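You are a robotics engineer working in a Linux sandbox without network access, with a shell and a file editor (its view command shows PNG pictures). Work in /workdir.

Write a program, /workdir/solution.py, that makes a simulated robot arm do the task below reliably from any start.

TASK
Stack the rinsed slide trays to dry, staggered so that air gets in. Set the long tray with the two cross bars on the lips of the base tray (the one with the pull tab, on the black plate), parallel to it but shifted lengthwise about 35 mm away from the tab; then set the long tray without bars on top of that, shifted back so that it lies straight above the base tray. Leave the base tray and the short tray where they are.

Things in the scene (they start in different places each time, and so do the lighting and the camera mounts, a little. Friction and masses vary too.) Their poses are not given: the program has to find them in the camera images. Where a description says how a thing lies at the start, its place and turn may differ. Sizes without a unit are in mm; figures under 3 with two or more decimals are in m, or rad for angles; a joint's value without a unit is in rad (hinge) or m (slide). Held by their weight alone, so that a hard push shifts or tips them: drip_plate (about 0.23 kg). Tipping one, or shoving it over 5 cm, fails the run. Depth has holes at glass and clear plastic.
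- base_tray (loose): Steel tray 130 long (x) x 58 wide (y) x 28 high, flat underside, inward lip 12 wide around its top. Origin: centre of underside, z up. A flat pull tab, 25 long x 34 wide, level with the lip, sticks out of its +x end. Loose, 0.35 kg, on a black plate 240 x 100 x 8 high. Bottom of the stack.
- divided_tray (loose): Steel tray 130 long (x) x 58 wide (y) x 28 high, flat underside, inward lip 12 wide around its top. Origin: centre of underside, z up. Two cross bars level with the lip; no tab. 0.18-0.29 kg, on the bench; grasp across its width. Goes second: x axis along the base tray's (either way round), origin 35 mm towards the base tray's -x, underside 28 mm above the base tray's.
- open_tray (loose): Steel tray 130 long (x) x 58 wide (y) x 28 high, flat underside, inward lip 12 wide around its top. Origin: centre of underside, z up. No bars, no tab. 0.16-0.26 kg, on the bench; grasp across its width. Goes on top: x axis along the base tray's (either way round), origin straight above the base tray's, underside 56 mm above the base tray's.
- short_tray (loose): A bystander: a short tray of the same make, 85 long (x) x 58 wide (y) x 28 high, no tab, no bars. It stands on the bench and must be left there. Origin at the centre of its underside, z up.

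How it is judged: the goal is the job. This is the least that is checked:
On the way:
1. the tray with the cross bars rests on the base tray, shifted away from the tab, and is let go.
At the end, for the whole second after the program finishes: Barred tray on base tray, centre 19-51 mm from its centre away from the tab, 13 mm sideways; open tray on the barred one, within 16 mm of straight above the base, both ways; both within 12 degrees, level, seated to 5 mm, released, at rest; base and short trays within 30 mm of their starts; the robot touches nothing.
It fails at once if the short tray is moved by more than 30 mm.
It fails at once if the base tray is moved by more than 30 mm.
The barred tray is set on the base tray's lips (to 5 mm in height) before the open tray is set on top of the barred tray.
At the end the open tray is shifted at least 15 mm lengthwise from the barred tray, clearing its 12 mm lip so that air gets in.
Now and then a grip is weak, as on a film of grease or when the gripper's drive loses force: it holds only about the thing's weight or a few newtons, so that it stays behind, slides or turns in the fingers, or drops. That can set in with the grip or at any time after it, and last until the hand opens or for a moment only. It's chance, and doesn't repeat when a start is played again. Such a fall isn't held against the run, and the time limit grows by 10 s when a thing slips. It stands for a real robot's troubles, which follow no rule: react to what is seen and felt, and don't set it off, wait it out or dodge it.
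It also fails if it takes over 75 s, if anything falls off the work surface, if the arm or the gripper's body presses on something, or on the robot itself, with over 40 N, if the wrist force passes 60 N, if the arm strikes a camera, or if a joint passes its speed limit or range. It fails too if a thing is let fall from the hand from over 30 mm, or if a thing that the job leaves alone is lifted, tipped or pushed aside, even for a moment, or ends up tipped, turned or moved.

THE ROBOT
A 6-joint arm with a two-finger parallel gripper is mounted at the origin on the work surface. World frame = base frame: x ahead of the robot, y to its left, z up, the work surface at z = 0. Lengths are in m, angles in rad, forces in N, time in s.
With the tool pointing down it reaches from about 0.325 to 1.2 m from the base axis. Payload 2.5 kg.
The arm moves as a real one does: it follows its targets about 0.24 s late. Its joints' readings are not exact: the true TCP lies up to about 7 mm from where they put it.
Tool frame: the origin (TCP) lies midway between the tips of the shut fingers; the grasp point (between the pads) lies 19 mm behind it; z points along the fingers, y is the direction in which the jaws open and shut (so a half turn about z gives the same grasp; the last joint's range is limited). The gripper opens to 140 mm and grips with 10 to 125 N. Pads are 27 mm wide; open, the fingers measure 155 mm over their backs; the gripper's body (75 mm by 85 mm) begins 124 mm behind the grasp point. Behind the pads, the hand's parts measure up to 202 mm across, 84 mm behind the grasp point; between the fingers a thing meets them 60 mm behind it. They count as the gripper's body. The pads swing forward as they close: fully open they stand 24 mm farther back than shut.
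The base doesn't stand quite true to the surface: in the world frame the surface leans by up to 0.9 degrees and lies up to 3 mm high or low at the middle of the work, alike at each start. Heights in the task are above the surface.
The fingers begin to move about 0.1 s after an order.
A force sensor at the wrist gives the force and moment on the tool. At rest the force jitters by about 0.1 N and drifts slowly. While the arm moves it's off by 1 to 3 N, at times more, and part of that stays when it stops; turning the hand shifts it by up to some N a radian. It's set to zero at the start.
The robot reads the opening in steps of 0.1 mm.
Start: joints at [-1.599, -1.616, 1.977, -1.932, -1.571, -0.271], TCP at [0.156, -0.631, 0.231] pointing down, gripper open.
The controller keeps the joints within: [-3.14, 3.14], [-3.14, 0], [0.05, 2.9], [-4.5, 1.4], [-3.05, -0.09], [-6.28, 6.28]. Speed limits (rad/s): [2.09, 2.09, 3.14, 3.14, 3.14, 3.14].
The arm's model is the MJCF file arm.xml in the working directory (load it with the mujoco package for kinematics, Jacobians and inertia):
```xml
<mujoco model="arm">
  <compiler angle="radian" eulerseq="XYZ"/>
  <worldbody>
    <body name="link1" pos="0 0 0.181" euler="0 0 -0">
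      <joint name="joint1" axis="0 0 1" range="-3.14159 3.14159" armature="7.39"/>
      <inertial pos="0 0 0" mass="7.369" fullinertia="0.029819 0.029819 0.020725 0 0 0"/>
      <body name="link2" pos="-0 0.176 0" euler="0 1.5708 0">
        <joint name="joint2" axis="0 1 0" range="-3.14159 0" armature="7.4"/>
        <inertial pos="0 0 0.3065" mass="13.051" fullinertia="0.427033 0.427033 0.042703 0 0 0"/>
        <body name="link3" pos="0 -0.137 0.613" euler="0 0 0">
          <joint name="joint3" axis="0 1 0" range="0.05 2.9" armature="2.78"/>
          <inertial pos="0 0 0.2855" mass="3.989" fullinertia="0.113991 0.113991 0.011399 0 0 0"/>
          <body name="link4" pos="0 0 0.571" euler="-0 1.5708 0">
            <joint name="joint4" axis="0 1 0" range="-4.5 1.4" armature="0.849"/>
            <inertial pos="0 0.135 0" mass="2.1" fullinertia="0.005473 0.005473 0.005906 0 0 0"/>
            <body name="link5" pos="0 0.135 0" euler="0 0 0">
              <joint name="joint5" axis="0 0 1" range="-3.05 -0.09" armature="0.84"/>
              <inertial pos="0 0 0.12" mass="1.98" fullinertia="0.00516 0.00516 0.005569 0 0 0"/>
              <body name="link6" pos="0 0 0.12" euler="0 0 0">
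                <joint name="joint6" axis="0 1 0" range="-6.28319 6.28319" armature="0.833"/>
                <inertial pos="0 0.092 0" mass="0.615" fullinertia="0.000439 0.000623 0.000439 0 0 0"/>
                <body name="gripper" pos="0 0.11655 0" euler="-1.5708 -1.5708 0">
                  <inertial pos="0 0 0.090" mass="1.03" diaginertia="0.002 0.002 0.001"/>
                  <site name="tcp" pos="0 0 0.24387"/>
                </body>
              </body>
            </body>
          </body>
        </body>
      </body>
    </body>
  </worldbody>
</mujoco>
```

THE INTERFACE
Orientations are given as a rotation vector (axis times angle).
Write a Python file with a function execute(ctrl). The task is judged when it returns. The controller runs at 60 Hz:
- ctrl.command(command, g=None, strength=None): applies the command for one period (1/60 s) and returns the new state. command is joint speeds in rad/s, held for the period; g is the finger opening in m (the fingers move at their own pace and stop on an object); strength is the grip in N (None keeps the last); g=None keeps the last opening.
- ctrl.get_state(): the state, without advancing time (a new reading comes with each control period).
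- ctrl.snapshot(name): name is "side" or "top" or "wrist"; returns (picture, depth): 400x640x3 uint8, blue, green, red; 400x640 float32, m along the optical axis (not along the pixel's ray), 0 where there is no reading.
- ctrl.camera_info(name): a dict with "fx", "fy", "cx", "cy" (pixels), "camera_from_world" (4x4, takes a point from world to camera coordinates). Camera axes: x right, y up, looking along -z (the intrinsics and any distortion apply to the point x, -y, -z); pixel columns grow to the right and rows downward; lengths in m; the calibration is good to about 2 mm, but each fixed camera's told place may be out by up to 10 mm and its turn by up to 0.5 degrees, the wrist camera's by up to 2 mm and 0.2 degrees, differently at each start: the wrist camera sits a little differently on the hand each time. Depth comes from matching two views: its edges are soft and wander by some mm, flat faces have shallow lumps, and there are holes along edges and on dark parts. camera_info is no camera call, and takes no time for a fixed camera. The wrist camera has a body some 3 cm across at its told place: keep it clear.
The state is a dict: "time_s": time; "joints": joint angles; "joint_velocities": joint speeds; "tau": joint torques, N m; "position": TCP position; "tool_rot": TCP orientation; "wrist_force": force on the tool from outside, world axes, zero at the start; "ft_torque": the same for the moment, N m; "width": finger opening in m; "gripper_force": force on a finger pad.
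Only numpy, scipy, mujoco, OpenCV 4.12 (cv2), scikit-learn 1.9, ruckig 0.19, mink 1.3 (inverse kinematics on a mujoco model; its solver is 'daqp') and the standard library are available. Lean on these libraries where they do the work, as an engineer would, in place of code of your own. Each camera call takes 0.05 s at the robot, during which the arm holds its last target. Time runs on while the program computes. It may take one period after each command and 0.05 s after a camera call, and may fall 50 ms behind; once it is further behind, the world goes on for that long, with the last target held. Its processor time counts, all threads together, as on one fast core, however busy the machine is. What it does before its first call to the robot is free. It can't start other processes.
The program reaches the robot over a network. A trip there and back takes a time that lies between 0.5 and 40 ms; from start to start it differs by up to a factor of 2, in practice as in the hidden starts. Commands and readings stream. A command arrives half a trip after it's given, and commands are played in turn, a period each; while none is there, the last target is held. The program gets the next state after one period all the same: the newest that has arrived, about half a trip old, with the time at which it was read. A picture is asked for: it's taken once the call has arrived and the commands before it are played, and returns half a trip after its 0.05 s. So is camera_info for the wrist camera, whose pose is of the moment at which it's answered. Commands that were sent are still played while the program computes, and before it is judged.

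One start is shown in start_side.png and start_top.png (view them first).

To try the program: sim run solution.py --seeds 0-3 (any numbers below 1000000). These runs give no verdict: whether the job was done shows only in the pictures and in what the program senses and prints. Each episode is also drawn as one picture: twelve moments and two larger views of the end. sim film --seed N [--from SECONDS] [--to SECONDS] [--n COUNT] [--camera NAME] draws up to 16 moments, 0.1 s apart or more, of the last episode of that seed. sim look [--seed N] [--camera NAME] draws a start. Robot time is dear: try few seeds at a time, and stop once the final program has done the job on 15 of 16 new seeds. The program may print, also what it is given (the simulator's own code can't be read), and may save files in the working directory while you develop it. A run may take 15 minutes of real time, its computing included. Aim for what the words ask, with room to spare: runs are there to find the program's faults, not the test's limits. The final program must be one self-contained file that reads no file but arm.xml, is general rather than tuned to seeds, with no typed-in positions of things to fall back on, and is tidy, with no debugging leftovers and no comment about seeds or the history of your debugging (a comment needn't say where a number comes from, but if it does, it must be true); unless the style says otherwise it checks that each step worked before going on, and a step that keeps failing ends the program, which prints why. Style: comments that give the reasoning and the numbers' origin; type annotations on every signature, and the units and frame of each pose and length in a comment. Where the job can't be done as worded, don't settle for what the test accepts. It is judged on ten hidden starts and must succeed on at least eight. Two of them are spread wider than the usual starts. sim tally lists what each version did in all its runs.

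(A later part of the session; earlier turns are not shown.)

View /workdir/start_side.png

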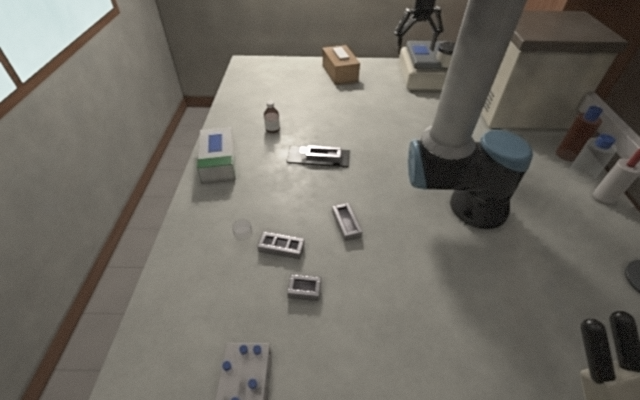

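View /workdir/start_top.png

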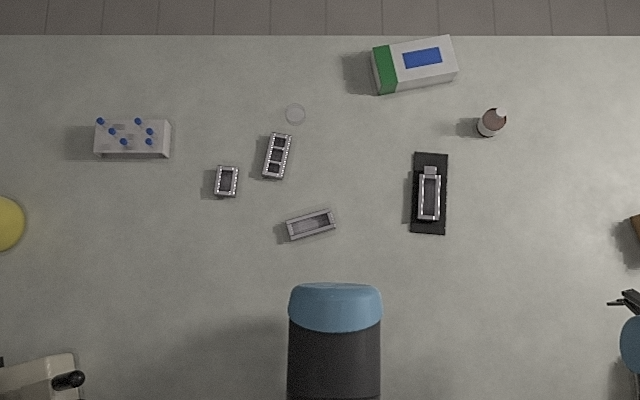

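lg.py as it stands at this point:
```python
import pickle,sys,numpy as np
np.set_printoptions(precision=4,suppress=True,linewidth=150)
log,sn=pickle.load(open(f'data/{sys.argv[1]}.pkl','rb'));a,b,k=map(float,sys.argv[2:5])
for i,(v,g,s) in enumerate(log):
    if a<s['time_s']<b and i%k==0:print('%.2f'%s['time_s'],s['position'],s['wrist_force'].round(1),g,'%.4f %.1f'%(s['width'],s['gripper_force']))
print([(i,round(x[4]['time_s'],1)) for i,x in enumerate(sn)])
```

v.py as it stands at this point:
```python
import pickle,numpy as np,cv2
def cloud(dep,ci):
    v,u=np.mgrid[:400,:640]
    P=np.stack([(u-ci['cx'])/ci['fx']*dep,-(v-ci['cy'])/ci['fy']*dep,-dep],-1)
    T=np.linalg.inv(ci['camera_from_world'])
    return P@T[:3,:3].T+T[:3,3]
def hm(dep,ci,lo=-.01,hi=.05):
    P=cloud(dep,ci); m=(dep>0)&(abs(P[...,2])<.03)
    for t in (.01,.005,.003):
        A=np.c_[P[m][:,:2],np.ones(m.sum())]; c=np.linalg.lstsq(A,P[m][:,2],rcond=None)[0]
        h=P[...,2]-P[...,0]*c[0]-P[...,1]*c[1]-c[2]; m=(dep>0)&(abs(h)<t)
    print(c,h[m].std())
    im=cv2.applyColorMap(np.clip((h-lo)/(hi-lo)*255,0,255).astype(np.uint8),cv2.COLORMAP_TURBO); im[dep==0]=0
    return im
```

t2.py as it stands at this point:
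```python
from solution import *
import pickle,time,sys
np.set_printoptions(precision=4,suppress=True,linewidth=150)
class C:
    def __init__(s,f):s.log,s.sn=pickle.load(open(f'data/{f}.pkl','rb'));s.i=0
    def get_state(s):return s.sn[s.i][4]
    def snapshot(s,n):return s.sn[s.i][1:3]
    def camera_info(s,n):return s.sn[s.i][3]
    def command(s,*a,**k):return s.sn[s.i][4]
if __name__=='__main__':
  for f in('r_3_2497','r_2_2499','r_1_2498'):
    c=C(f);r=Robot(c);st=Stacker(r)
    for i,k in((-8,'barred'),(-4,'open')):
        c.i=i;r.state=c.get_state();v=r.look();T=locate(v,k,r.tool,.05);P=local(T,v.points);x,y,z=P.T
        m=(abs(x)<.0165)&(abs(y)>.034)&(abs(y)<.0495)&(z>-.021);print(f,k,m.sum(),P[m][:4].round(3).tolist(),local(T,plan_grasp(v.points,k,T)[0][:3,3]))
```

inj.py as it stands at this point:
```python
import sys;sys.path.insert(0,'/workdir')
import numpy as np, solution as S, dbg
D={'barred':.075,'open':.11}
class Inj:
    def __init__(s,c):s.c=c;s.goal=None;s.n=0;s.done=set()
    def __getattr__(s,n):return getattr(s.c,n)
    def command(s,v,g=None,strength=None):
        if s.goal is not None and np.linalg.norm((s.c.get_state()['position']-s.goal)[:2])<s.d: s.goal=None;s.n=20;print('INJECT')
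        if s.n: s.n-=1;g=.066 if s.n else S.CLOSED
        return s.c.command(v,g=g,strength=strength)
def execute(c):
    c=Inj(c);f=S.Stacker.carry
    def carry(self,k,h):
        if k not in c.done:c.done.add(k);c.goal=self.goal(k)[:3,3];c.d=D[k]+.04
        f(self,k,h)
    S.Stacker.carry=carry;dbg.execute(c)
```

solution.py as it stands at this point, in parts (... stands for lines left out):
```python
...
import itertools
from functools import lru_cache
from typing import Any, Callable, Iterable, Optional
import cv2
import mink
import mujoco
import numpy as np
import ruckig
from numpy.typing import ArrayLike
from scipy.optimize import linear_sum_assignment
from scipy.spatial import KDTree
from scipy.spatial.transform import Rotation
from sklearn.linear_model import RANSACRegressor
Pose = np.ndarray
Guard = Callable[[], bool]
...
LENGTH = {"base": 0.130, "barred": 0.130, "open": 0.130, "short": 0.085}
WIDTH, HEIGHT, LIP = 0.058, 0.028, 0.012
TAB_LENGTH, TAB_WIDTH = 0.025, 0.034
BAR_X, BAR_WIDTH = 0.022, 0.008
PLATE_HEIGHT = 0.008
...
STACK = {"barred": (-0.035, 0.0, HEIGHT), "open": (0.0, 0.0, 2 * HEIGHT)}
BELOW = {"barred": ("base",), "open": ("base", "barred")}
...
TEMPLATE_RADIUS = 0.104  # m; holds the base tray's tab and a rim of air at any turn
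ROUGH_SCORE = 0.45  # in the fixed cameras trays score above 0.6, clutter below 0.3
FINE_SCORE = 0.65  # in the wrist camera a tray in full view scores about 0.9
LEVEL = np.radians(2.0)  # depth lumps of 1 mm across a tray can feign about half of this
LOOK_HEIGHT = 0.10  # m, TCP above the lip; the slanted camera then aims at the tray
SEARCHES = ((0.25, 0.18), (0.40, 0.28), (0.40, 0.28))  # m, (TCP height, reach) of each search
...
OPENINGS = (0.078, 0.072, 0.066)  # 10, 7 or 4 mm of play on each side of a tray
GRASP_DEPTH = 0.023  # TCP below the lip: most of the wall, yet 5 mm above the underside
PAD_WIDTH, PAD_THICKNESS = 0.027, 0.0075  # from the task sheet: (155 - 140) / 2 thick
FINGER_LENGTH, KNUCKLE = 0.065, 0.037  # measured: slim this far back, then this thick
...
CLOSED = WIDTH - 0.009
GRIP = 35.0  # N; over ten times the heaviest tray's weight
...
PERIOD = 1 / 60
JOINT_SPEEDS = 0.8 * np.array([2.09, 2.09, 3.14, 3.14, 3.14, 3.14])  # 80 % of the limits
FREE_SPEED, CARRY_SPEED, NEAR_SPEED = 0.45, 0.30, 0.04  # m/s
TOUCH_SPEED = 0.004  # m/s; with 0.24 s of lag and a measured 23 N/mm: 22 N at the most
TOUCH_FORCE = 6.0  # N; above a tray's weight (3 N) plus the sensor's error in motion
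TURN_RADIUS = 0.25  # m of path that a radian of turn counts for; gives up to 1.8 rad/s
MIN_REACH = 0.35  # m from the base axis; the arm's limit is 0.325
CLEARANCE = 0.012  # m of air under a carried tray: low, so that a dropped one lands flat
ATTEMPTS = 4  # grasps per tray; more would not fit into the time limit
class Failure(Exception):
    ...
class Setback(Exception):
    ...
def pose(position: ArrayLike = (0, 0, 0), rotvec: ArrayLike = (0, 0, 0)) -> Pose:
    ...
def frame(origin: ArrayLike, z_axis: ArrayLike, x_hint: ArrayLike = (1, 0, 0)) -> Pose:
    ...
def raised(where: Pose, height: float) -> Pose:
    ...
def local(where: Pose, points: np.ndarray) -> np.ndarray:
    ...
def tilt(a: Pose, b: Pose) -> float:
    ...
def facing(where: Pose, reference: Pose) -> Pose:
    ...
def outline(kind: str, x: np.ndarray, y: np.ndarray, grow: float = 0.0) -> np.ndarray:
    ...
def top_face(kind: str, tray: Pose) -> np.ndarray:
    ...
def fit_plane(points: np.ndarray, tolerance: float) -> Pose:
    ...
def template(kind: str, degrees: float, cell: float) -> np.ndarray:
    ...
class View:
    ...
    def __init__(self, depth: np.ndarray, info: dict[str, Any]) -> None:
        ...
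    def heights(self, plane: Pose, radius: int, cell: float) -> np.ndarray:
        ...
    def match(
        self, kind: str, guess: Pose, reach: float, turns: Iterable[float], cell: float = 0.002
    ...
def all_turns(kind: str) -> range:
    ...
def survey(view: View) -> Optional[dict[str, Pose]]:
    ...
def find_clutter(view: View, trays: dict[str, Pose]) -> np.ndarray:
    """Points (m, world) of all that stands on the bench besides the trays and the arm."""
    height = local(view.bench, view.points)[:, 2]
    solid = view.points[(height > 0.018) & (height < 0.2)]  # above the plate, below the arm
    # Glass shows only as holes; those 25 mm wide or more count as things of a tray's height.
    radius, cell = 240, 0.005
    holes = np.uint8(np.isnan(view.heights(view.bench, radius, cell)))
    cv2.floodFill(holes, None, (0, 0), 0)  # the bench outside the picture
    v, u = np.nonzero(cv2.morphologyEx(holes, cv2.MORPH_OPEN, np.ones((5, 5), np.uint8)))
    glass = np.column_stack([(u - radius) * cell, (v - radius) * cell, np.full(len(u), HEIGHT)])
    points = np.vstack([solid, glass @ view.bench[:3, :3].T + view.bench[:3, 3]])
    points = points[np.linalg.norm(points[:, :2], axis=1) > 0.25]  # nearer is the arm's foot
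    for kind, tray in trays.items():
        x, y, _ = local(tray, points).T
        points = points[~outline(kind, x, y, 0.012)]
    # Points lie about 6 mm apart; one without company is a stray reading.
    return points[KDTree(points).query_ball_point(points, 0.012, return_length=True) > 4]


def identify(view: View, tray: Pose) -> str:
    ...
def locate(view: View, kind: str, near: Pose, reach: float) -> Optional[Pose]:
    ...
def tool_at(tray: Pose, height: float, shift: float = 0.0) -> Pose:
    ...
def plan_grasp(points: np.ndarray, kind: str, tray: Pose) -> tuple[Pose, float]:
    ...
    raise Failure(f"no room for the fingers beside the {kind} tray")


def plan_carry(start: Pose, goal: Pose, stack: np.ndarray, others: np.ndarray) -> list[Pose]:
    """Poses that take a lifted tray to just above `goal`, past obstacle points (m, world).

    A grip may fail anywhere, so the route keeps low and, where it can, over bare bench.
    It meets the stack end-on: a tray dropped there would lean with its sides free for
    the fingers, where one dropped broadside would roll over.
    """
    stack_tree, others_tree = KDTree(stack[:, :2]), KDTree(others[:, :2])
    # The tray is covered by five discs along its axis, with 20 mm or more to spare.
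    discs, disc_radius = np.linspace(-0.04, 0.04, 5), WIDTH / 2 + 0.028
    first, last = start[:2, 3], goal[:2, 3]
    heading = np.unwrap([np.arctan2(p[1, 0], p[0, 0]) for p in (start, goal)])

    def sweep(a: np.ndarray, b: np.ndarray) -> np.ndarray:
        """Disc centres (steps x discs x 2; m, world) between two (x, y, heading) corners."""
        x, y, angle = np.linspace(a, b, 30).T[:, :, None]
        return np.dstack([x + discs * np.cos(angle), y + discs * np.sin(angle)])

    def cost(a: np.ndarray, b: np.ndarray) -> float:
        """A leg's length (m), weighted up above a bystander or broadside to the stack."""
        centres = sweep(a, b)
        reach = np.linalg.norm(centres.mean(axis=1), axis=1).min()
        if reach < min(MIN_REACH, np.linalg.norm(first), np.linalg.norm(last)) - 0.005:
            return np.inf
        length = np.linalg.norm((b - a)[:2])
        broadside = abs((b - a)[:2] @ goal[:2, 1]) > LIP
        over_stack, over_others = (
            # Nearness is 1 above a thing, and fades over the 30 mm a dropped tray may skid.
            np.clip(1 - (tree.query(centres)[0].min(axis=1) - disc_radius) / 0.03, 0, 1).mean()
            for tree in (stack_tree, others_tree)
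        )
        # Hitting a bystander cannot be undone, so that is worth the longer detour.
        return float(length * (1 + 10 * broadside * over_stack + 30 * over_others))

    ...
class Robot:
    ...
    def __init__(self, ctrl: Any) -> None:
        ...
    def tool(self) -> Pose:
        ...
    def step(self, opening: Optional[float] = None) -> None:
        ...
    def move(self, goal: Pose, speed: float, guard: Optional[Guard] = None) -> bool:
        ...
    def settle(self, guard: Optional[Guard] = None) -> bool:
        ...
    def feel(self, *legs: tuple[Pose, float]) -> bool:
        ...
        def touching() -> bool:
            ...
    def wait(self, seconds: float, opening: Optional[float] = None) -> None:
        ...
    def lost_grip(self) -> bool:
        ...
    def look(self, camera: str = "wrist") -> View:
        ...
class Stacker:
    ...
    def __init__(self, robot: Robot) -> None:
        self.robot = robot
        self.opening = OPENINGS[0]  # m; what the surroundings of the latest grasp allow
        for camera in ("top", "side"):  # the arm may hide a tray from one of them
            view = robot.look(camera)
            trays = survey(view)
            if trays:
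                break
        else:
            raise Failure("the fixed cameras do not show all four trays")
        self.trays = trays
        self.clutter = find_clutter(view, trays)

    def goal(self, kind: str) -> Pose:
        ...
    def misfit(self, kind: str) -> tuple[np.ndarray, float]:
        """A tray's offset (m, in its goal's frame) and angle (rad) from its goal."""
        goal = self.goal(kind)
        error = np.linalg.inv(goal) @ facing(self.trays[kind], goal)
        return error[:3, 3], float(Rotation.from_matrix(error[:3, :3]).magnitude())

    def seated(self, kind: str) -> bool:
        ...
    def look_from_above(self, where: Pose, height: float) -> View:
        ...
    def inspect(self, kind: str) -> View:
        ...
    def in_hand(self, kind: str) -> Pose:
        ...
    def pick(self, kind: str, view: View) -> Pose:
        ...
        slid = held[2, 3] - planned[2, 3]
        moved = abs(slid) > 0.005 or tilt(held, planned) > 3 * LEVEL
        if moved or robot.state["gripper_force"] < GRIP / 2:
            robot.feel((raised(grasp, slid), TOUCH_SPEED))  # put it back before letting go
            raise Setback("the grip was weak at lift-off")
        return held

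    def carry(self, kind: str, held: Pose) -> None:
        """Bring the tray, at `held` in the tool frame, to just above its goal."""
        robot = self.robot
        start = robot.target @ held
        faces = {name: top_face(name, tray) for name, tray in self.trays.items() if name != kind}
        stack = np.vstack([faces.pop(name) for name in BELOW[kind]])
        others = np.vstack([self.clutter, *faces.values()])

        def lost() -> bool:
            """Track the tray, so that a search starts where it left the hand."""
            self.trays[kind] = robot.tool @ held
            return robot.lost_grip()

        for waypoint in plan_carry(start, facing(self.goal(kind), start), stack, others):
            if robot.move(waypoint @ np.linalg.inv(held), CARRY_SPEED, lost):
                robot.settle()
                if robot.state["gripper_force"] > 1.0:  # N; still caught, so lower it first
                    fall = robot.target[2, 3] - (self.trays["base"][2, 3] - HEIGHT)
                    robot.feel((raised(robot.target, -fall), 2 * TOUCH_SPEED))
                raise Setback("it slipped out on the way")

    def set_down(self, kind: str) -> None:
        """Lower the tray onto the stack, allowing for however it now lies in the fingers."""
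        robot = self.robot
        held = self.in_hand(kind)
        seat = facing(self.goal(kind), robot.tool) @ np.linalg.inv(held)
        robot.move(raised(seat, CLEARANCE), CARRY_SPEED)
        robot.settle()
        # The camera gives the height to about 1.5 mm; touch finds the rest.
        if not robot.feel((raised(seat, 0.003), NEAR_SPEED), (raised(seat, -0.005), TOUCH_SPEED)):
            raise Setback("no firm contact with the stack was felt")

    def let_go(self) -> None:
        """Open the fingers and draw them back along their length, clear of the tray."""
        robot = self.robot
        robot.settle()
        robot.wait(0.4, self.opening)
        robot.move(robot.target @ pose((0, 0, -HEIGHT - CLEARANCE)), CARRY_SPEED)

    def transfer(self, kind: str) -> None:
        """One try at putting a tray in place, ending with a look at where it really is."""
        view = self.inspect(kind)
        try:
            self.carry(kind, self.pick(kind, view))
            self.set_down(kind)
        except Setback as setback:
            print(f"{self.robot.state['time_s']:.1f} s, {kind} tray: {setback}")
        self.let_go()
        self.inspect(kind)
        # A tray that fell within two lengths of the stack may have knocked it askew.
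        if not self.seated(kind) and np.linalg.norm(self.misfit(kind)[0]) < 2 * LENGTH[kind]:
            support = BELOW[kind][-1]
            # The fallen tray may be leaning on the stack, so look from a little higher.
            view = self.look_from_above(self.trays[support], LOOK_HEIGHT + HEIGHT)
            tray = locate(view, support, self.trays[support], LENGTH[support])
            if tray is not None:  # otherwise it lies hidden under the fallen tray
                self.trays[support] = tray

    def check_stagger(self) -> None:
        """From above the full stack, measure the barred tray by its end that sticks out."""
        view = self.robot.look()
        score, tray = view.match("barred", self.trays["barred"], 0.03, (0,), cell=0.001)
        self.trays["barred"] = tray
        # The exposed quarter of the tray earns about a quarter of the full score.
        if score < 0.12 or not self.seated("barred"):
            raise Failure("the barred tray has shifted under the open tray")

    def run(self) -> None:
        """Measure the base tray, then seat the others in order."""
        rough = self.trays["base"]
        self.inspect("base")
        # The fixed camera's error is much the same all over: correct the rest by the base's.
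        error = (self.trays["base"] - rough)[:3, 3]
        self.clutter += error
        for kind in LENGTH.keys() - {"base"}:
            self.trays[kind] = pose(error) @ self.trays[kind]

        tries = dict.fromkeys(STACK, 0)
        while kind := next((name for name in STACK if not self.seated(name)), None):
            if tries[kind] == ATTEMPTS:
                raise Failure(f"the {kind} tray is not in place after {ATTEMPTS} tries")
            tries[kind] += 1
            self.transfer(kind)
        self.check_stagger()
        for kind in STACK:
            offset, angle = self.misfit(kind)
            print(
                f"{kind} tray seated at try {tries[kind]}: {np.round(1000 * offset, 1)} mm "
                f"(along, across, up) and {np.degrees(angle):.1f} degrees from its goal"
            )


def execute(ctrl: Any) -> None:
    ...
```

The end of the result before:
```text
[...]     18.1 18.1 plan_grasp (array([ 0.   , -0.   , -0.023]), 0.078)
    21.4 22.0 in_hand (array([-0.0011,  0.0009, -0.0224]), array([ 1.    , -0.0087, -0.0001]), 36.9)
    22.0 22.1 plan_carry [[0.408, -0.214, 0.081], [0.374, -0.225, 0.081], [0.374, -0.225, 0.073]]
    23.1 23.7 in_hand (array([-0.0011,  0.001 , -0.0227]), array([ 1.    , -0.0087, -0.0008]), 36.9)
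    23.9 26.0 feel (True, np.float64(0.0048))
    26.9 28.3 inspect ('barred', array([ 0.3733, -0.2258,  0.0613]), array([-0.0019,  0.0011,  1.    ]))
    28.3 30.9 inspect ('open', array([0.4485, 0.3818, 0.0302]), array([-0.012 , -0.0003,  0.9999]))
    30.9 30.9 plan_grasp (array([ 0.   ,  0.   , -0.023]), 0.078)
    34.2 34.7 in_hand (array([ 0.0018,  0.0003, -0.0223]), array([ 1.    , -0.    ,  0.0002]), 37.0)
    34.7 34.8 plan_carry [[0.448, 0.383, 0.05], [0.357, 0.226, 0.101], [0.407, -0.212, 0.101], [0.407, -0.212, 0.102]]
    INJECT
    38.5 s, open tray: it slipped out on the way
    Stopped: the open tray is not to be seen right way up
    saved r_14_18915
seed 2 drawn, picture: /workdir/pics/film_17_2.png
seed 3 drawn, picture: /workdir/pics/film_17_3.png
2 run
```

```bash
cd /workdir; python lg.py r_13_17299 39.1 40.4 3;python lg.py r_14_18915 37.3 38.6 4; python - <<'E'
from v import *
R=[]
for f,ii in(('r_13_17299',(13,)),('r_15_18917',(-6,-5)),('r_14_18915',(-6,))):
    log,sn=pickle.load(open(f'data/{f}.pkl','rb'))
    R+=[np.hstack([sn[i][1],hm(sn[i][2],sn[i][3],-.01,.11)]) for i in ii]
cv2.imwrite('m.png',np.vstack(R))
E
sim film --seed 8 --from 39.1 --to 44.6 --n 12 --camera wrist
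```

View /workdir/m.png

View /workdir/pics/part_2_8.png

```text
39.11 [ 0.4294 -0.2378  0.0808] [ 4.   0.3 -1.8] 0.049 0.0564 35.7
39.16 [ 0.4426 -0.2391  0.0809] [ 2.5  1.3 -2. ] 0.049 0.0564 35.7
39.21 [ 0.4563 -0.2403  0.0811] [ 1.9 -0.2 -2. ] 0.049 0.0564 35.7
39.26 [ 0.4705 -0.2416  0.0812] [ 2.1 -1.   0.3] 0.049 0.0623 0.0
39.31 [ 0.4851 -0.2429  0.0813] [ 3.  -0.8  0.4] 0.049 0.0659 0.0
39.36 [ 0.4997 -0.2441  0.0814] [ 4.  -0.6  1.2] 0.049 0.0660 0.0
39.41 [ 0.514  -0.2453  0.0814] [ 2.9 -1.6  1. ] 0.049 0.0660 0.0
39.46 [ 0.5276 -0.2463  0.0813] [ 5.5 -1.2 -2.3] 0.049 0.0660 0.0
39.51 [ 0.5399 -0.2471  0.0812] [ 5.4 -0.9 -2. ] 0.049 0.0660 0.0
39.56 [ 0.5505 -0.2478  0.081 ] [ 5.4 -2.  -0.5] 0.049 0.0636 0.0
39.61 [ 0.559  -0.2482  0.0807] [ 3.  -0.5  0.8] 0.049 0.0553 37.6
39.66 [ 0.5656 -0.2485  0.0805] [ 2.  -0.4  2. ] 0.049 0.0553 37.8
39.71 [ 0.5704 -0.2487  0.0805] [3.8 0.4 0.2] 0.049 0.0553 37.7
39.76 [ 0.5737 -0.2488  0.0804] [ 2.9  0.6 -0.6] 0.049 0.0553 37.8
39.81 [ 0.5758 -0.2489  0.0802] [ 2.1  0.1 -0.9] 0.049 0.0553 37.9
39.86 [ 0.5773 -0.2489  0.0801] [ 2.4  0.9 -1.1] 0.049 0.0553 37.9
39.91 [ 0.5782 -0.2489  0.0801] [ 2.4  0.5 -1.5] 0.049 0.0553 37.8
39.96 [ 0.5788 -0.2489  0.0801] [ 2.5  0.2 -1.1] 0.049 0.0553 37.8
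40.01 [ 0.5792 -0.2489  0.0801] [ 2.5  0.1 -0.9] 0.049 0.0553 37.8
40.06 [ 0.5795 -0.2489  0.0801] [ 2.8 -0.  -0.8] 0.049 0.0553 37.8
40.11 [ 0.5796 -0.249   0.0801] [ 2.6  0.2 -0.8] 0.049 0.0553 37.8
40.16 [ 0.5797 -0.2489  0.08  ] [ 2.4  0.1 -0.8] 0.049 0.0553 37.8
40.21 [ 0.5798 -0.249   0.08  ] [ 2.6 -0.2 -0.5] 0.049 0.0553 37.8
40.26 [ 0.5798 -0.249   0.0799] [ 2.9 -0.1 -0.4] 0.049 0.0553 37.9
40.31 [ 0.5799 -0.249   0.0797] [ 3.1  0.2 -0.4] 0.049 0.0553 37.9
40.36 [ 0.58   -0.249   0.0795] [ 2.8  0.2 -0.6] 0.049 0.0553 37.9
[(0, 0.1), (1, 3.2), (2, 5.2), (3, 9.1), (4, 14.6), (5, 15.8), (6, 17.3), (7, 18.7), (8, 22.7), (9, 24.6), (10, 29.3), (11, 31.7), (12, 35.5), (13, 45.8), (14, 47.7), (15, 49.4), (16, 51.6), (17, 53.8), (18, 54.5), (19, 58.5), (20, 61.0), (21, 66.3), (22, 67.5), (23, 68.8), (24, 72.7)]
37.36 [ 0.389  -0.0255  0.0791] [ 2.7 -1.3  0.1] 0.049 0.0564 37.0
37.42 [ 0.3913 -0.0453  0.0791] [ 1.7 -2.5 -1.3] 0.049 0.0564 37.0
37.49 [ 0.3935 -0.0651  0.0792] [ 1.2 -1.7 -0.2] 0.049 0.0564 37.0
37.56 [ 0.3957 -0.0849  0.0792] [ 0.8 -0.5 -1.8] 0.049 0.0564 37.0
37.62 [ 0.3979 -0.1047  0.0793] [ 1.6 -1.1 -2.2] 0.049 0.0564 37.0
37.69 [ 0.4001 -0.1246  0.0793] [ 0.7 -1.2 -1.2] 0.049 0.0564 37.0
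37.76 [ 0.4023 -0.144   0.0794] [ 1.8 -1.4 -0.1] 0.049 0.0586 0.0
37.83 [ 0.4042 -0.1621  0.0795] [ 1.2 -1.6  0.9] 0.049 0.0659 0.0
37.89 [ 0.4058 -0.1777  0.0795] [ 1.3 -2.   0.5] 0.049 0.0660 0.0
37.96 [ 0.4069 -0.1899  0.0795] [ 2.  -1.9 -1. ] 0.049 0.0660 0.0
38.02 [ 0.4076 -0.1986  0.0794] [ 1.3 -2.7  0.8] 0.049 0.0660 0.0
38.09 [ 0.4079 -0.2041  0.0793] [ 0.7 -2.1 -0.3] 0.049 0.0600 0.0
38.16 [ 0.4081 -0.2073  0.0792] [-0.  -1.2 -0.3] 0.049 0.0492 0.0
38.23 [ 0.4083 -0.2091  0.0792] [ 0.1 -1.5  0.1] 0.049 0.0490 0.0
38.29 [ 0.4083 -0.2102  0.0792] [ 0.1 -1.1  0.5] 0.049 0.0490 0.0
38.36 [ 0.4083 -0.2108  0.0792] [-0.1 -0.9 -0. ] 0.049 0.0490 0.0
38.42 [ 0.4084 -0.2111  0.0792] [ 0.1 -0.9 -0.1] 0.049 0.0490 0.0
38.49 [ 0.4084 -0.2113  0.0791] [ 0.2 -1.  -0.1] 0.078 0.0490 0.0
38.56 [ 0.4084 -0.2114  0.0792] [ 0.4 -1.2 -0. ] 0.078 0.0490 0.0
[(0, 0.1), (1, 3.1), (2, 5.2), (3, 9.0), (4, 16.0), (5, 17.0), (6, 18.0), (7, 21.9), (8, 23.6), (9, 28.1), (10, 30.8), (11, 34.6), (12, 40.7), (13, 42.7), (14, 44.7), (15, 47.1), (16, 49.4), (17, 51.8)]
[-0.00083449 -0.00375038 -0.00217052] 0.0008732185726001681
[ 0.00215948 -0.00385644 -0.004384  ] 0.0008568960665417248
[ 0.00240859 -0.00399102 -0.00436043] 0.0010362203660540597
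[ 0.00338162 -0.00172337 -0.00339983] 0.0008447447655108613
picture: /workdir/pics/part_2_8.png
```

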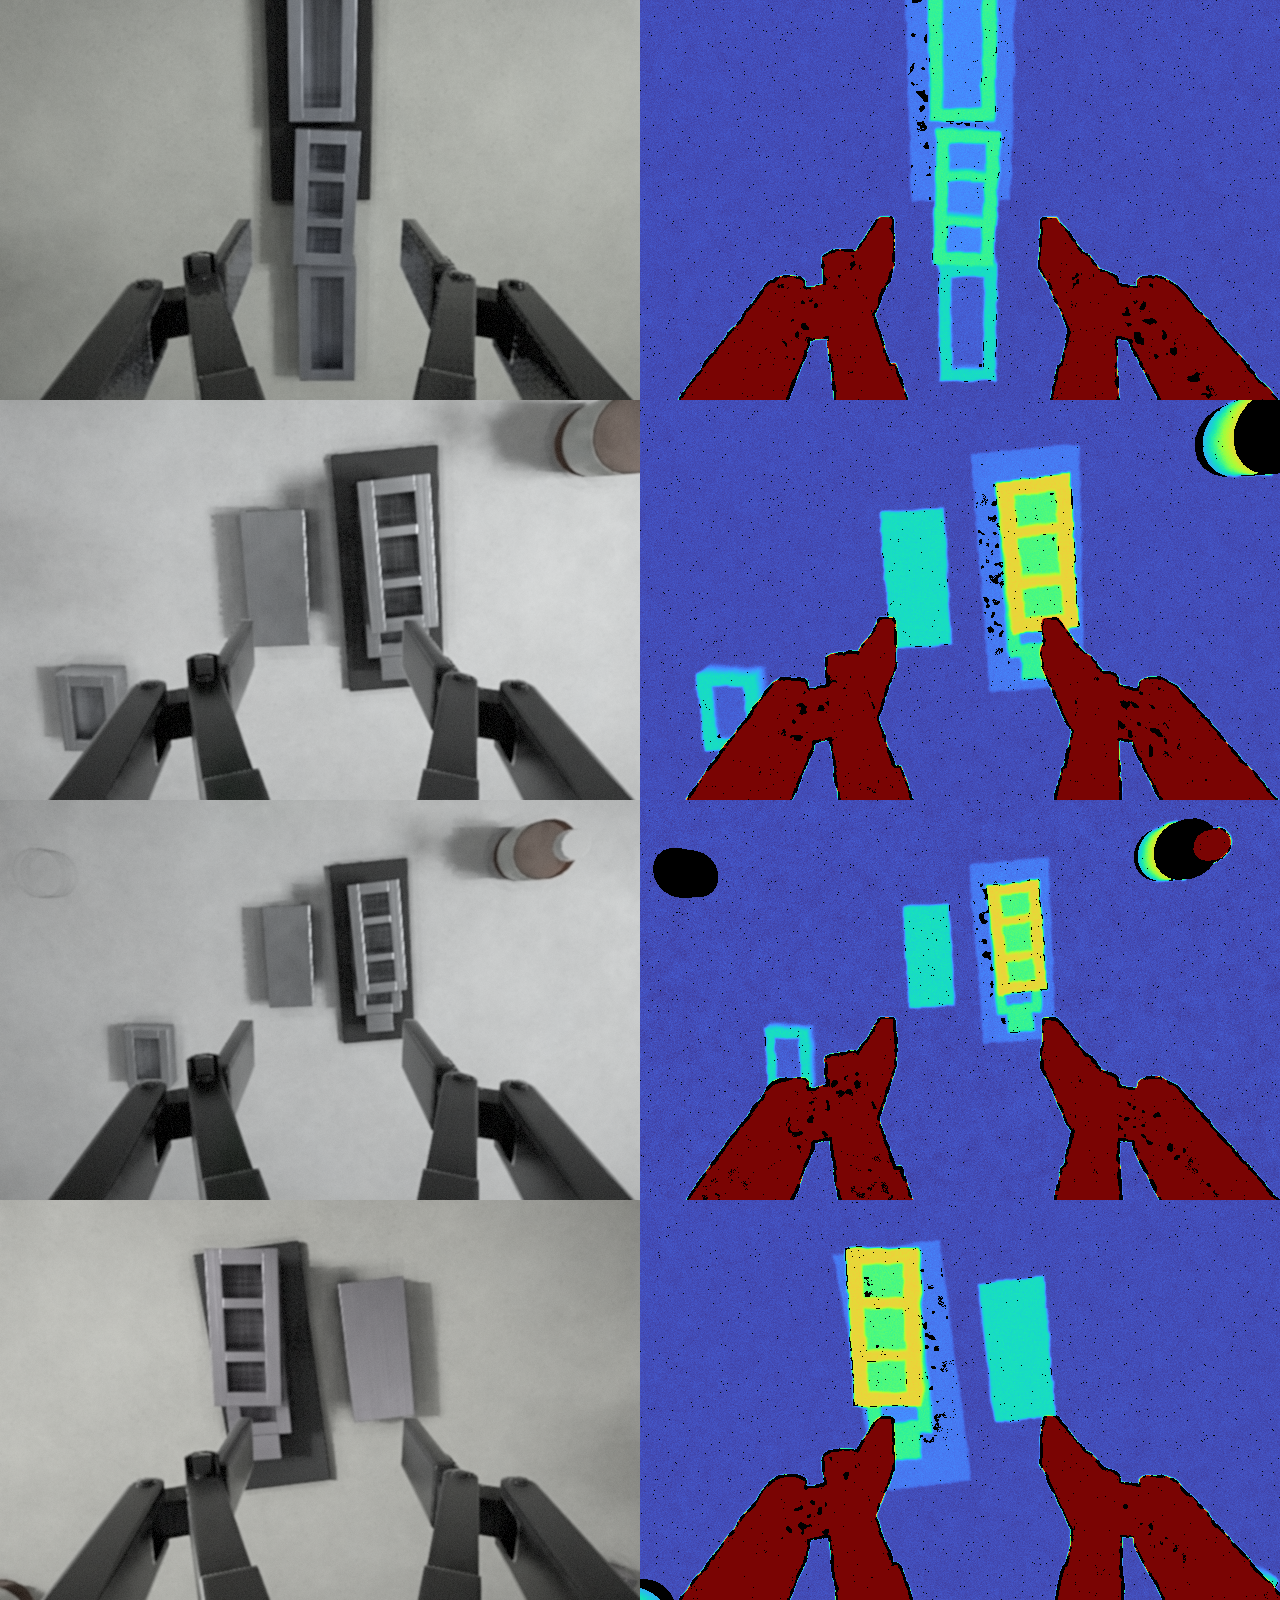

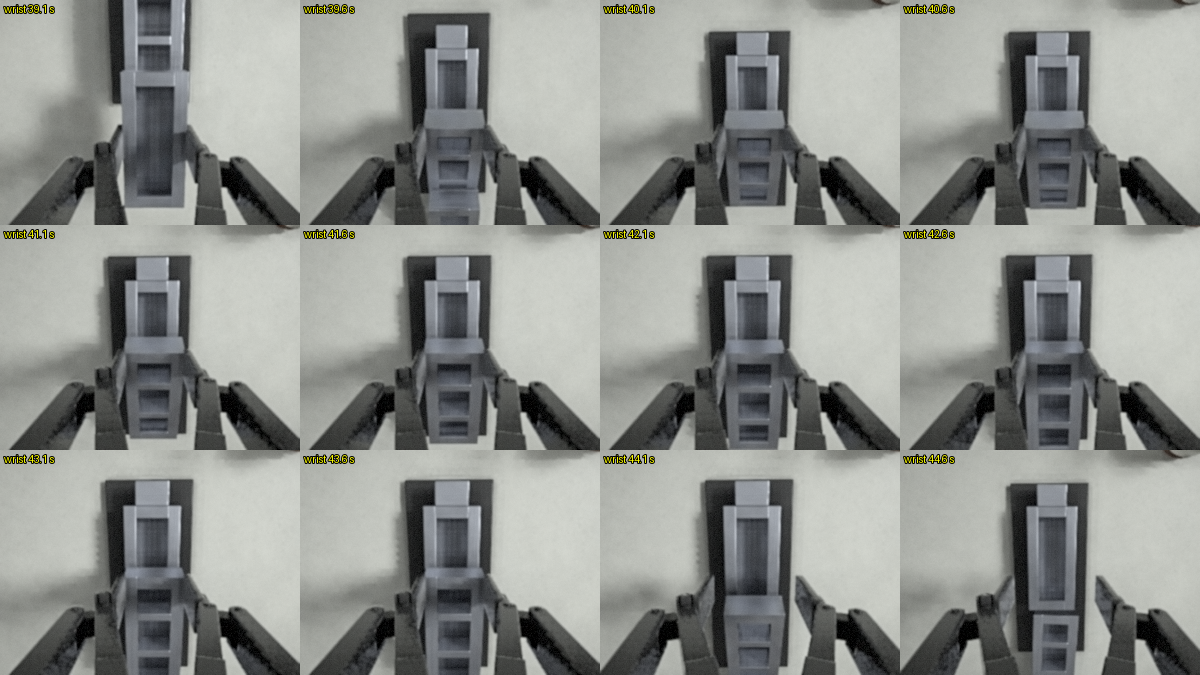

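```bash
cd /workdir; python - <<'E'
s=open('solution.py').read()
def rep(a,b):
    global s
    assert s.count(a)==1,a
    s=s.replace(a,b)
rep('''    It meets the stack end-on: a tray dropped there would lean with its sides free for
    the fingers, where one dropped broadside would roll over.
''','''    It meets the stack end-on, best where the top layer does not stick out: a tray dropped
    there would lean with its sides free for the fingers. Dropped on the overhang it could
    tip that layer off, and dropped broadside it would roll over.
''')
rep('''    first, last = start[:2, 3], goal[:2, 3]
''','''    first, last = start[:2, 3], goal[:2, 3]
    top_layer = stack[stack[:, 2] > stack[:, 2].max() - HEIGHT / 2]
    overhang = top_layer[:, :2].mean(axis=0) - last
''')
rep('''weighted up above a bystander or broadside to the stack."""''','''weighted by the harm that a drop along it could do."""''')
rep('''        broadside = abs((b - a)[:2] @ goal[:2, 1]) > LIP
''','''        if abs((b - a)[:2] @ goal[:2, 1]) > LIP:  # broadside
            stack_weight = 25
        else:
            stack_weight = 6 if (a - b)[:2] @ overhang > 0 else 0
''')
rep("1 + 10 * broadside * over_stack + 30 * over_others","1 + stack_weight * over_stack + 40 * over_others")
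rep('''    """Points (m, world) of all that stands on the bench besides the trays and the arm."""''','''    """Points (m, world) not to carry a tray over: other things, and the bench's edge."""''')
rep('''    holes = np.uint8(np.isnan(view.heights(view.bench, radius, cell)))
    cv2.floodFill(holes, None, (0, 0), 0)  # the bench outside the picture
''','''    grid = view.heights(view.bench, radius, cell)
    holes = np.uint8(np.isnan(grid))
    cv2.floodFill(holes, None, (0, 0), 0)  # the bench outside the picture is no hole
    holes[grid < -0.1] = 1  # but the floor, seen past the bench's edge, is
''')
rep('''    def carry(self, kind: str, held: Pose) -> None:
        """Bring the tray, at `held` in the tool frame, to just above its goal."""''','''    def carry(self, kind: str, held: Pose, goal: Pose) -> None:
        """Bring the tray, at `held` in the tool frame, to just above `goal`."""''')
rep("facing(self.goal(kind), start)","facing(goal, start)")
rep('''    def set_down(self, kind: str) -> None:
        """Lower the tray onto the stack,''','''    def set_down(self, kind: str, goal: Pose) -> None:
        """Lower the tray to `goal`,''')
rep("facing(self.goal(kind), robot.tool)","facing(goal, robot.tool)")
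rep("no firm contact with the stack was felt","no firm contact was felt on setting it down")
a=s.index("    def transfer(");b=s.index("    def check_stagger(")
s=s[:a]+'''    def covers(self, kind: str, where: Pose) -> bool:
        """Whether part of a tray lies over the long tray's place `where`, above the base's lip."""
        face = top_face(kind, self.trays[kind])
        x, y, _ = local(where, face[face[:, 2] > self.trays["base"][2, 3] + 0.004]).T
        return bool(outline(kind, x, y, CLEARANCE).any())

    def transfer(self, kind: str, goal: Pose) -> None:
        """One try at putting a tray at `goal`, ending with a look at where it really is."""
        view = self.inspect(kind)
        self.homes.setdefault(kind, self.trays[kind])
        try:
            self.carry(kind, self.pick(kind, view), goal)
            self.set_down(kind, goal)
        except Setback as setback:
            print(f"{self.robot.state['time_s']:.1f} s, {kind} tray: {setback}")
        # From this near (a length, the overhang and a skid) a falling tray can hit the stack.
        near_stack = np.linalg.norm(self.misfit(kind)[0][:2]) < 0.22
        self.let_go()
        self.inspect(kind)
        if near_stack and not self.seated(kind):
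            self.check_support(kind)

    def check_support(self, kind: str) -> None:
        """Measure again the tray that `kind` belongs on, as it may have been knocked."""
        support = BELOW[kind][-1]
        expected = self.trays[support]
        # The fallen tray may be leaning on the stack, so look from a little higher.
        view = self.look_from_above(expected, LOOK_HEIGHT + HEIGHT)
        tray = locate(view, support, expected, LENGTH[support])
        if tray is not None:
            self.trays[support] = tray
        elif not self.covers(kind, expected):  # not hidden, so it is gone: search
            self.inspect(support)

'''+s[b:]
rep('''        self.trays = trays
''','''        self.trays = trays
        self.homes: dict[str, Pose] = {}  # where each tray stood before its first grasp
''')
rep('''            if tries[kind] == ATTEMPTS:''','''            goal = self.goal(kind)
            if kind == "barred" and any(self.covers("open", p) for p in (goal, self.trays[kind])):
                kind, goal = "open", self.homes["open"]  # it fell into the way: put it back first
            if tries[kind] == ATTEMPTS:''')
rep("self.transfer(kind)\n","self.transfer(kind, goal)\n")
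open('solution.py','w').write(s)
for f in('inj.py',):
    t=open(f).read().replace("self,k,h","self,k,h,g").replace("s.done=set()","s.done={'barred'}").replace("'open':.11","'open':.10");open(f,'w').write(t)
E
python - <<'E'
import sys,glob;sys.path.insert(0,'/workdir')
from t2 import *
ims=[]
for f in('r_3_2497','r_2_2499','r_1_2498','r_4_5689','r_5_5688','r_6_5687','r_7_5690','r_8_7430','r_9_7433'):
    st=Stacker(Robot(C(f)));im=np.zeros((360,520,3),np.uint8)
    px=lambda p:(int(280-p[1]*400),int(430-p[0]*400))
    for p in st.clutter:cv2.circle(im,px(p),1,(255,int(p[2]*1500),0))
    F={k:top_face(k,T) for k,T in st.trays.items()}
    for p in np.vstack(list(F.values())):cv2.circle(im,px(p),1,(150,150,150))
    for k in STACK:
        s=raised(st.trays[k],.012);t=time.process_time()
        W=plan_carry(s,facing(st.goal(k),s),np.vstack([F['base']]+[top_face('barred',st.goal('barred'))]*(k=='open')),np.vstack([st.clutter,F['short']]+[F['open']]*(k=='barred')))
        cv2.polylines(im,[np.array([px(w[:,3]) for w in W])],False,(0,255*(k=='open'),255))
    ims.append(im)
cv2.imwrite('m.png',np.vstack([np.hstack(ims[i:i+3]) for i in(0,3,6)]))
E
sim run inj.py --seeds 7-9 > o.txt; grep -v -E "feel \(False|plan_grasp|in_hand" o.txt
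```

View /workdir/m.png

```text
seed 7: ran (70.78 s, 5.5 s of it while the program computed)
  peaks (forces smoothed over 0.04 s; joint_speed as a share of its limit): {'wrist_N': 10.05, 'joint_speed': 0.74}
  printed:
    0.9 3.5 inspect ('base', array([ 0.5728, -0.1796,  0.0345]), array([-0.0001,  0.0018,  1.    ]))
    3.5 5.5 inspect ('barred', array([0.5646, 0.1274, 0.0287]), array([-0.0072,  0.0039,  1.    ]))
    9.3 9.4 plan_carry [[0.565, 0.128, 0.048], [0.623, 0.052, 0.075], [0.541, -0.164, 0.075], [0.541, -0.164, 0.074]]
    12.6 14.7 feel (True, np.float64(0.0047))
    15.6 17.1 inspect ('barred', array([ 0.5402, -0.166 ,  0.0627]), array([0.    , 0.0018, 1.    ]))
    17.1 19.4 inspect ('open', array([0.4565, 0.2802, 0.0296]), array([-0.0097, -0.0042,  0.9999]))
    23.3 23.3 plan_carry [[0.456, 0.279, 0.049], [0.734, -0.06, 0.075], [0.731, -0.259, 0.103], [0.573, -0.18, 0.103], [0.573, -0.18, 0.103]]
    INJECT
    27.9 s, open tray: it slipped out on the way
    28.9 34.3 inspect ('open', array([ 0.7583, -0.2554,  0.0266]), array([-0.0011,  0.0023,  1.    ]))
    36.0 37.1 inspect ('barred', array([ 0.5259, -0.1588,  0.0623]), array([-0.0001,  0.0021,  1.    ]))
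    41.0 s, barred tray: the grip was weak at lift-off
    41.9 43.2 inspect ('barred', array([ 0.5254, -0.1598,  0.0625]), array([0.0001, 0.0018, 1.    ]))
    44.8 46.0 inspect ('barred', array([ 0.5254, -0.1598,  0.0625]), array([0.0001, 0.0017, 1.    ]))
    49.8 49.9 plan_carry [[0.525, -0.16, 0.082], [0.541, -0.164, 0.082], [0.541, -0.164, 0.074]]
    51.5 53.6 feel (True, np.float64(0.0048))
    54.5 55.9 inspect ('barred', array([ 0.5403, -0.1656,  0.0626]), array([0.0002, 0.0017, 1.    ]))
    55.9 57.7 inspect ('open', array([ 0.7583, -0.2554,  0.0267]), array([-0.0009,  0.0023,  1.    ]))
    61.5 61.5 plan_carry [[0.758, -0.255, 0.103], [0.526, -0.147, 0.103], [0.573, -0.18, 0.103], [0.573, -0.18, 0.103]]
    64.8 66.9 feel (True, np.float64(0.0047))
    67.8 69.2 inspect ('open', array([ 0.573 , -0.1818,  0.0907]), array([-0.0001,  0.0017,  1.    ]))
    barred tray seated at try 3: [-1.3 -2.   0.2] mm (along, across, up) and 0.0 degrees from its goal
    open tray seated at try 2: [ 1.3 -1.9  0.2] mm (along, across, up) and 0.0 degrees from its goal
    saved r_18_22143
seed 8: ran (70.16 s, 5.52 s of it while the program computed)
  peaks (forces smoothed over 0.04 s; joint_speed as a share of its limit): {'wrist_N': 10.14, 'joint_speed': 0.53}
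  printed:
    0.8 3.3 inspect ('base', array([ 0.5773, -0.2477,  0.0341]), array([-0.0009,  0.0039,  1.    ]))
    3.3 5.3 inspect ('barred', array([0.477 , 0.0557, 0.028 ]), array([-0.0045,  0.0028,  1.    ]))
    9.2 9.2 plan_carry [[0.476, 0.056, 0.047], [0.369, -0.234, 0.074], [0.542, -0.245, 0.074], [0.542, -0.245, 0.074]]
    12.7 14.8 feel (True, np.float64(0.0046))
    15.7 17.2 inspect ('barred', array([ 0.5415, -0.2465,  0.0621]), array([-0.0006,  0.004 ,  1.    ]))
    17.2 19.6 inspect ('open', array([0.4736, 0.2501, 0.0295]), array([-0.0074,  0.    ,  1.    ]))
    23.5 23.6 plan_carry [[0.473, 0.251, 0.049], [0.354, -0.129, 0.049], [0.375, -0.23, 0.102], [0.577, -0.248, 0.102], [0.577, -0.248, 0.102]]
    INJECT
    27.9 s, open tray: it slipped out on the way
    28.8 34.1 inspect ('open', array([ 0.3473, -0.2317,  0.0253]), array([0.0023, 0.0028, 1.    ]))
    35.8 37.0 inspect ('barred', array([ 0.5226, -0.2449,  0.0618]), array([0.0001, 0.004 , 1.    ]))
    40.9 s, barred tray: the grip was weak at lift-off
    41.8 43.2 inspect ('barred', array([ 0.5224, -0.247 ,  0.062 ]), array([0.0001, 0.0039, 1.    ]))
    44.8 46.0 inspect ('barred', array([ 0.5214, -0.2469,  0.0619]), array([0.0002, 0.0041, 1.    ]))
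    49.9 50.0 plan_carry [[0.522, -0.247, 0.081], [0.542, -0.245, 0.081], [0.542, -0.245, 0.074]]
    51.5 53.6 feel (True, np.float64(0.0047))
    54.5 55.9 inspect ('barred', array([ 0.542 , -0.2464,  0.0622]), array([0.    , 0.0041, 1.    ]))
    55.9 57.5 inspect ('open', array([ 0.3473, -0.2317,  0.0253]), array([0.0022, 0.003 , 1.    ]))
    61.5 61.6 plan_carry [[0.348, -0.232, 0.102], [0.577, -0.248, 0.102], [0.577, -0.248, 0.102]]
    64.2 66.3 feel (True, np.float64(0.0047))
    67.2 68.6 inspect ('open', array([ 0.5775, -0.2494,  0.0904]), array([-0.0008,  0.004 ,  1.    ]))
    barred tray seated at try 3: [ 0.7 -5.9  0.1] mm (along, across, up) and 0.1 degrees from its goal
    open tray seated at try 2: [ 0.4 -1.9  0.3] mm (along, across, up) and 0.0 degrees from its goal
    saved r_17_22145
seed 9: ran (50.34 s, 3.27 s of it while the program computed)
  peaks (forces smoothed over 0.04 s; joint_speed as a share of its limit): {'wrist_N': 10.0, 'joint_speed': 0.65}
  printed:
    1.2 3.8 inspect ('base', array([ 0.5366, -0.2618,  0.0327]), array([-0.0009,  0.0007,  1.    ]))
    3.8 6.4 inspect ('barred', array([0.5708, 0.3654, 0.0295]), array([-0.0112, -0.0031,  0.9999]))
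    10.2 10.2 plan_carry [[0.57, 0.368, 0.07], [0.649, 0.007, 0.07], [0.728, -0.214, 0.073], [0.503, -0.27, 0.073], [0.503, -0.27, 0.073]]
    15.7 17.7 feel (True, np.float64(0.0048))
    18.6 20.0 inspect ('barred', array([ 0.5022, -0.2715,  0.0606]), array([-0.0002,  0.0003,  1.    ]))
    20.0 22.4 inspect ('open', array([0.4882, 0.2644, 0.0284]), array([-0.0087,  0.0004,  1.    ]))
    26.3 26.4 plan_carry [[0.486, 0.265, 0.048], [0.737, -0.117, 0.073], [0.708, -0.219, 0.101], [0.537, -0.262, 0.101], [0.537, -0.262, 0.101]]
    INJECT
    30.9 s, open tray: it slipped out on the way
    31.8 34.6 inspect ('open', array([ 0.6975, -0.2266,  0.0255]), array([-0.0025,  0.001 ,  1.    ]))
    36.2 37.8 inspect ('open', array([ 0.6975, -0.2266,  0.0257]), array([-0.0028,  0.001 ,  1.    ]))
    41.6 41.7 plan_carry [[0.697, -0.225, 0.1], [0.537, -0.262, 0.1], [0.537, -0.262, 0.101]]
    44.5 46.5 feel (True, np.float64(0.005))
    47.5 48.9 inspect ('open', array([ 0.5359, -0.2618,  0.0888]), array([-0.0001,  0.0004,  1.    ]))
    barred tray seated at try 1: [ 0.3 -2.1 -0.3] mm (along, across, up) and 0.5 degrees from its goal
    open tray seated at try 2: [-0.6  0.2  0. ] mm (along, across, up) and 0.5 degrees from its goal
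    saved r_16_22148
seed 7 drawn, picture: /workdir/pics/film_20_7.png
seed 8 drawn, picture: /workdir/pics/film_20_8.png
seed 9 drawn, picture: /workdir/pics/film_20_9.png
3 run
```

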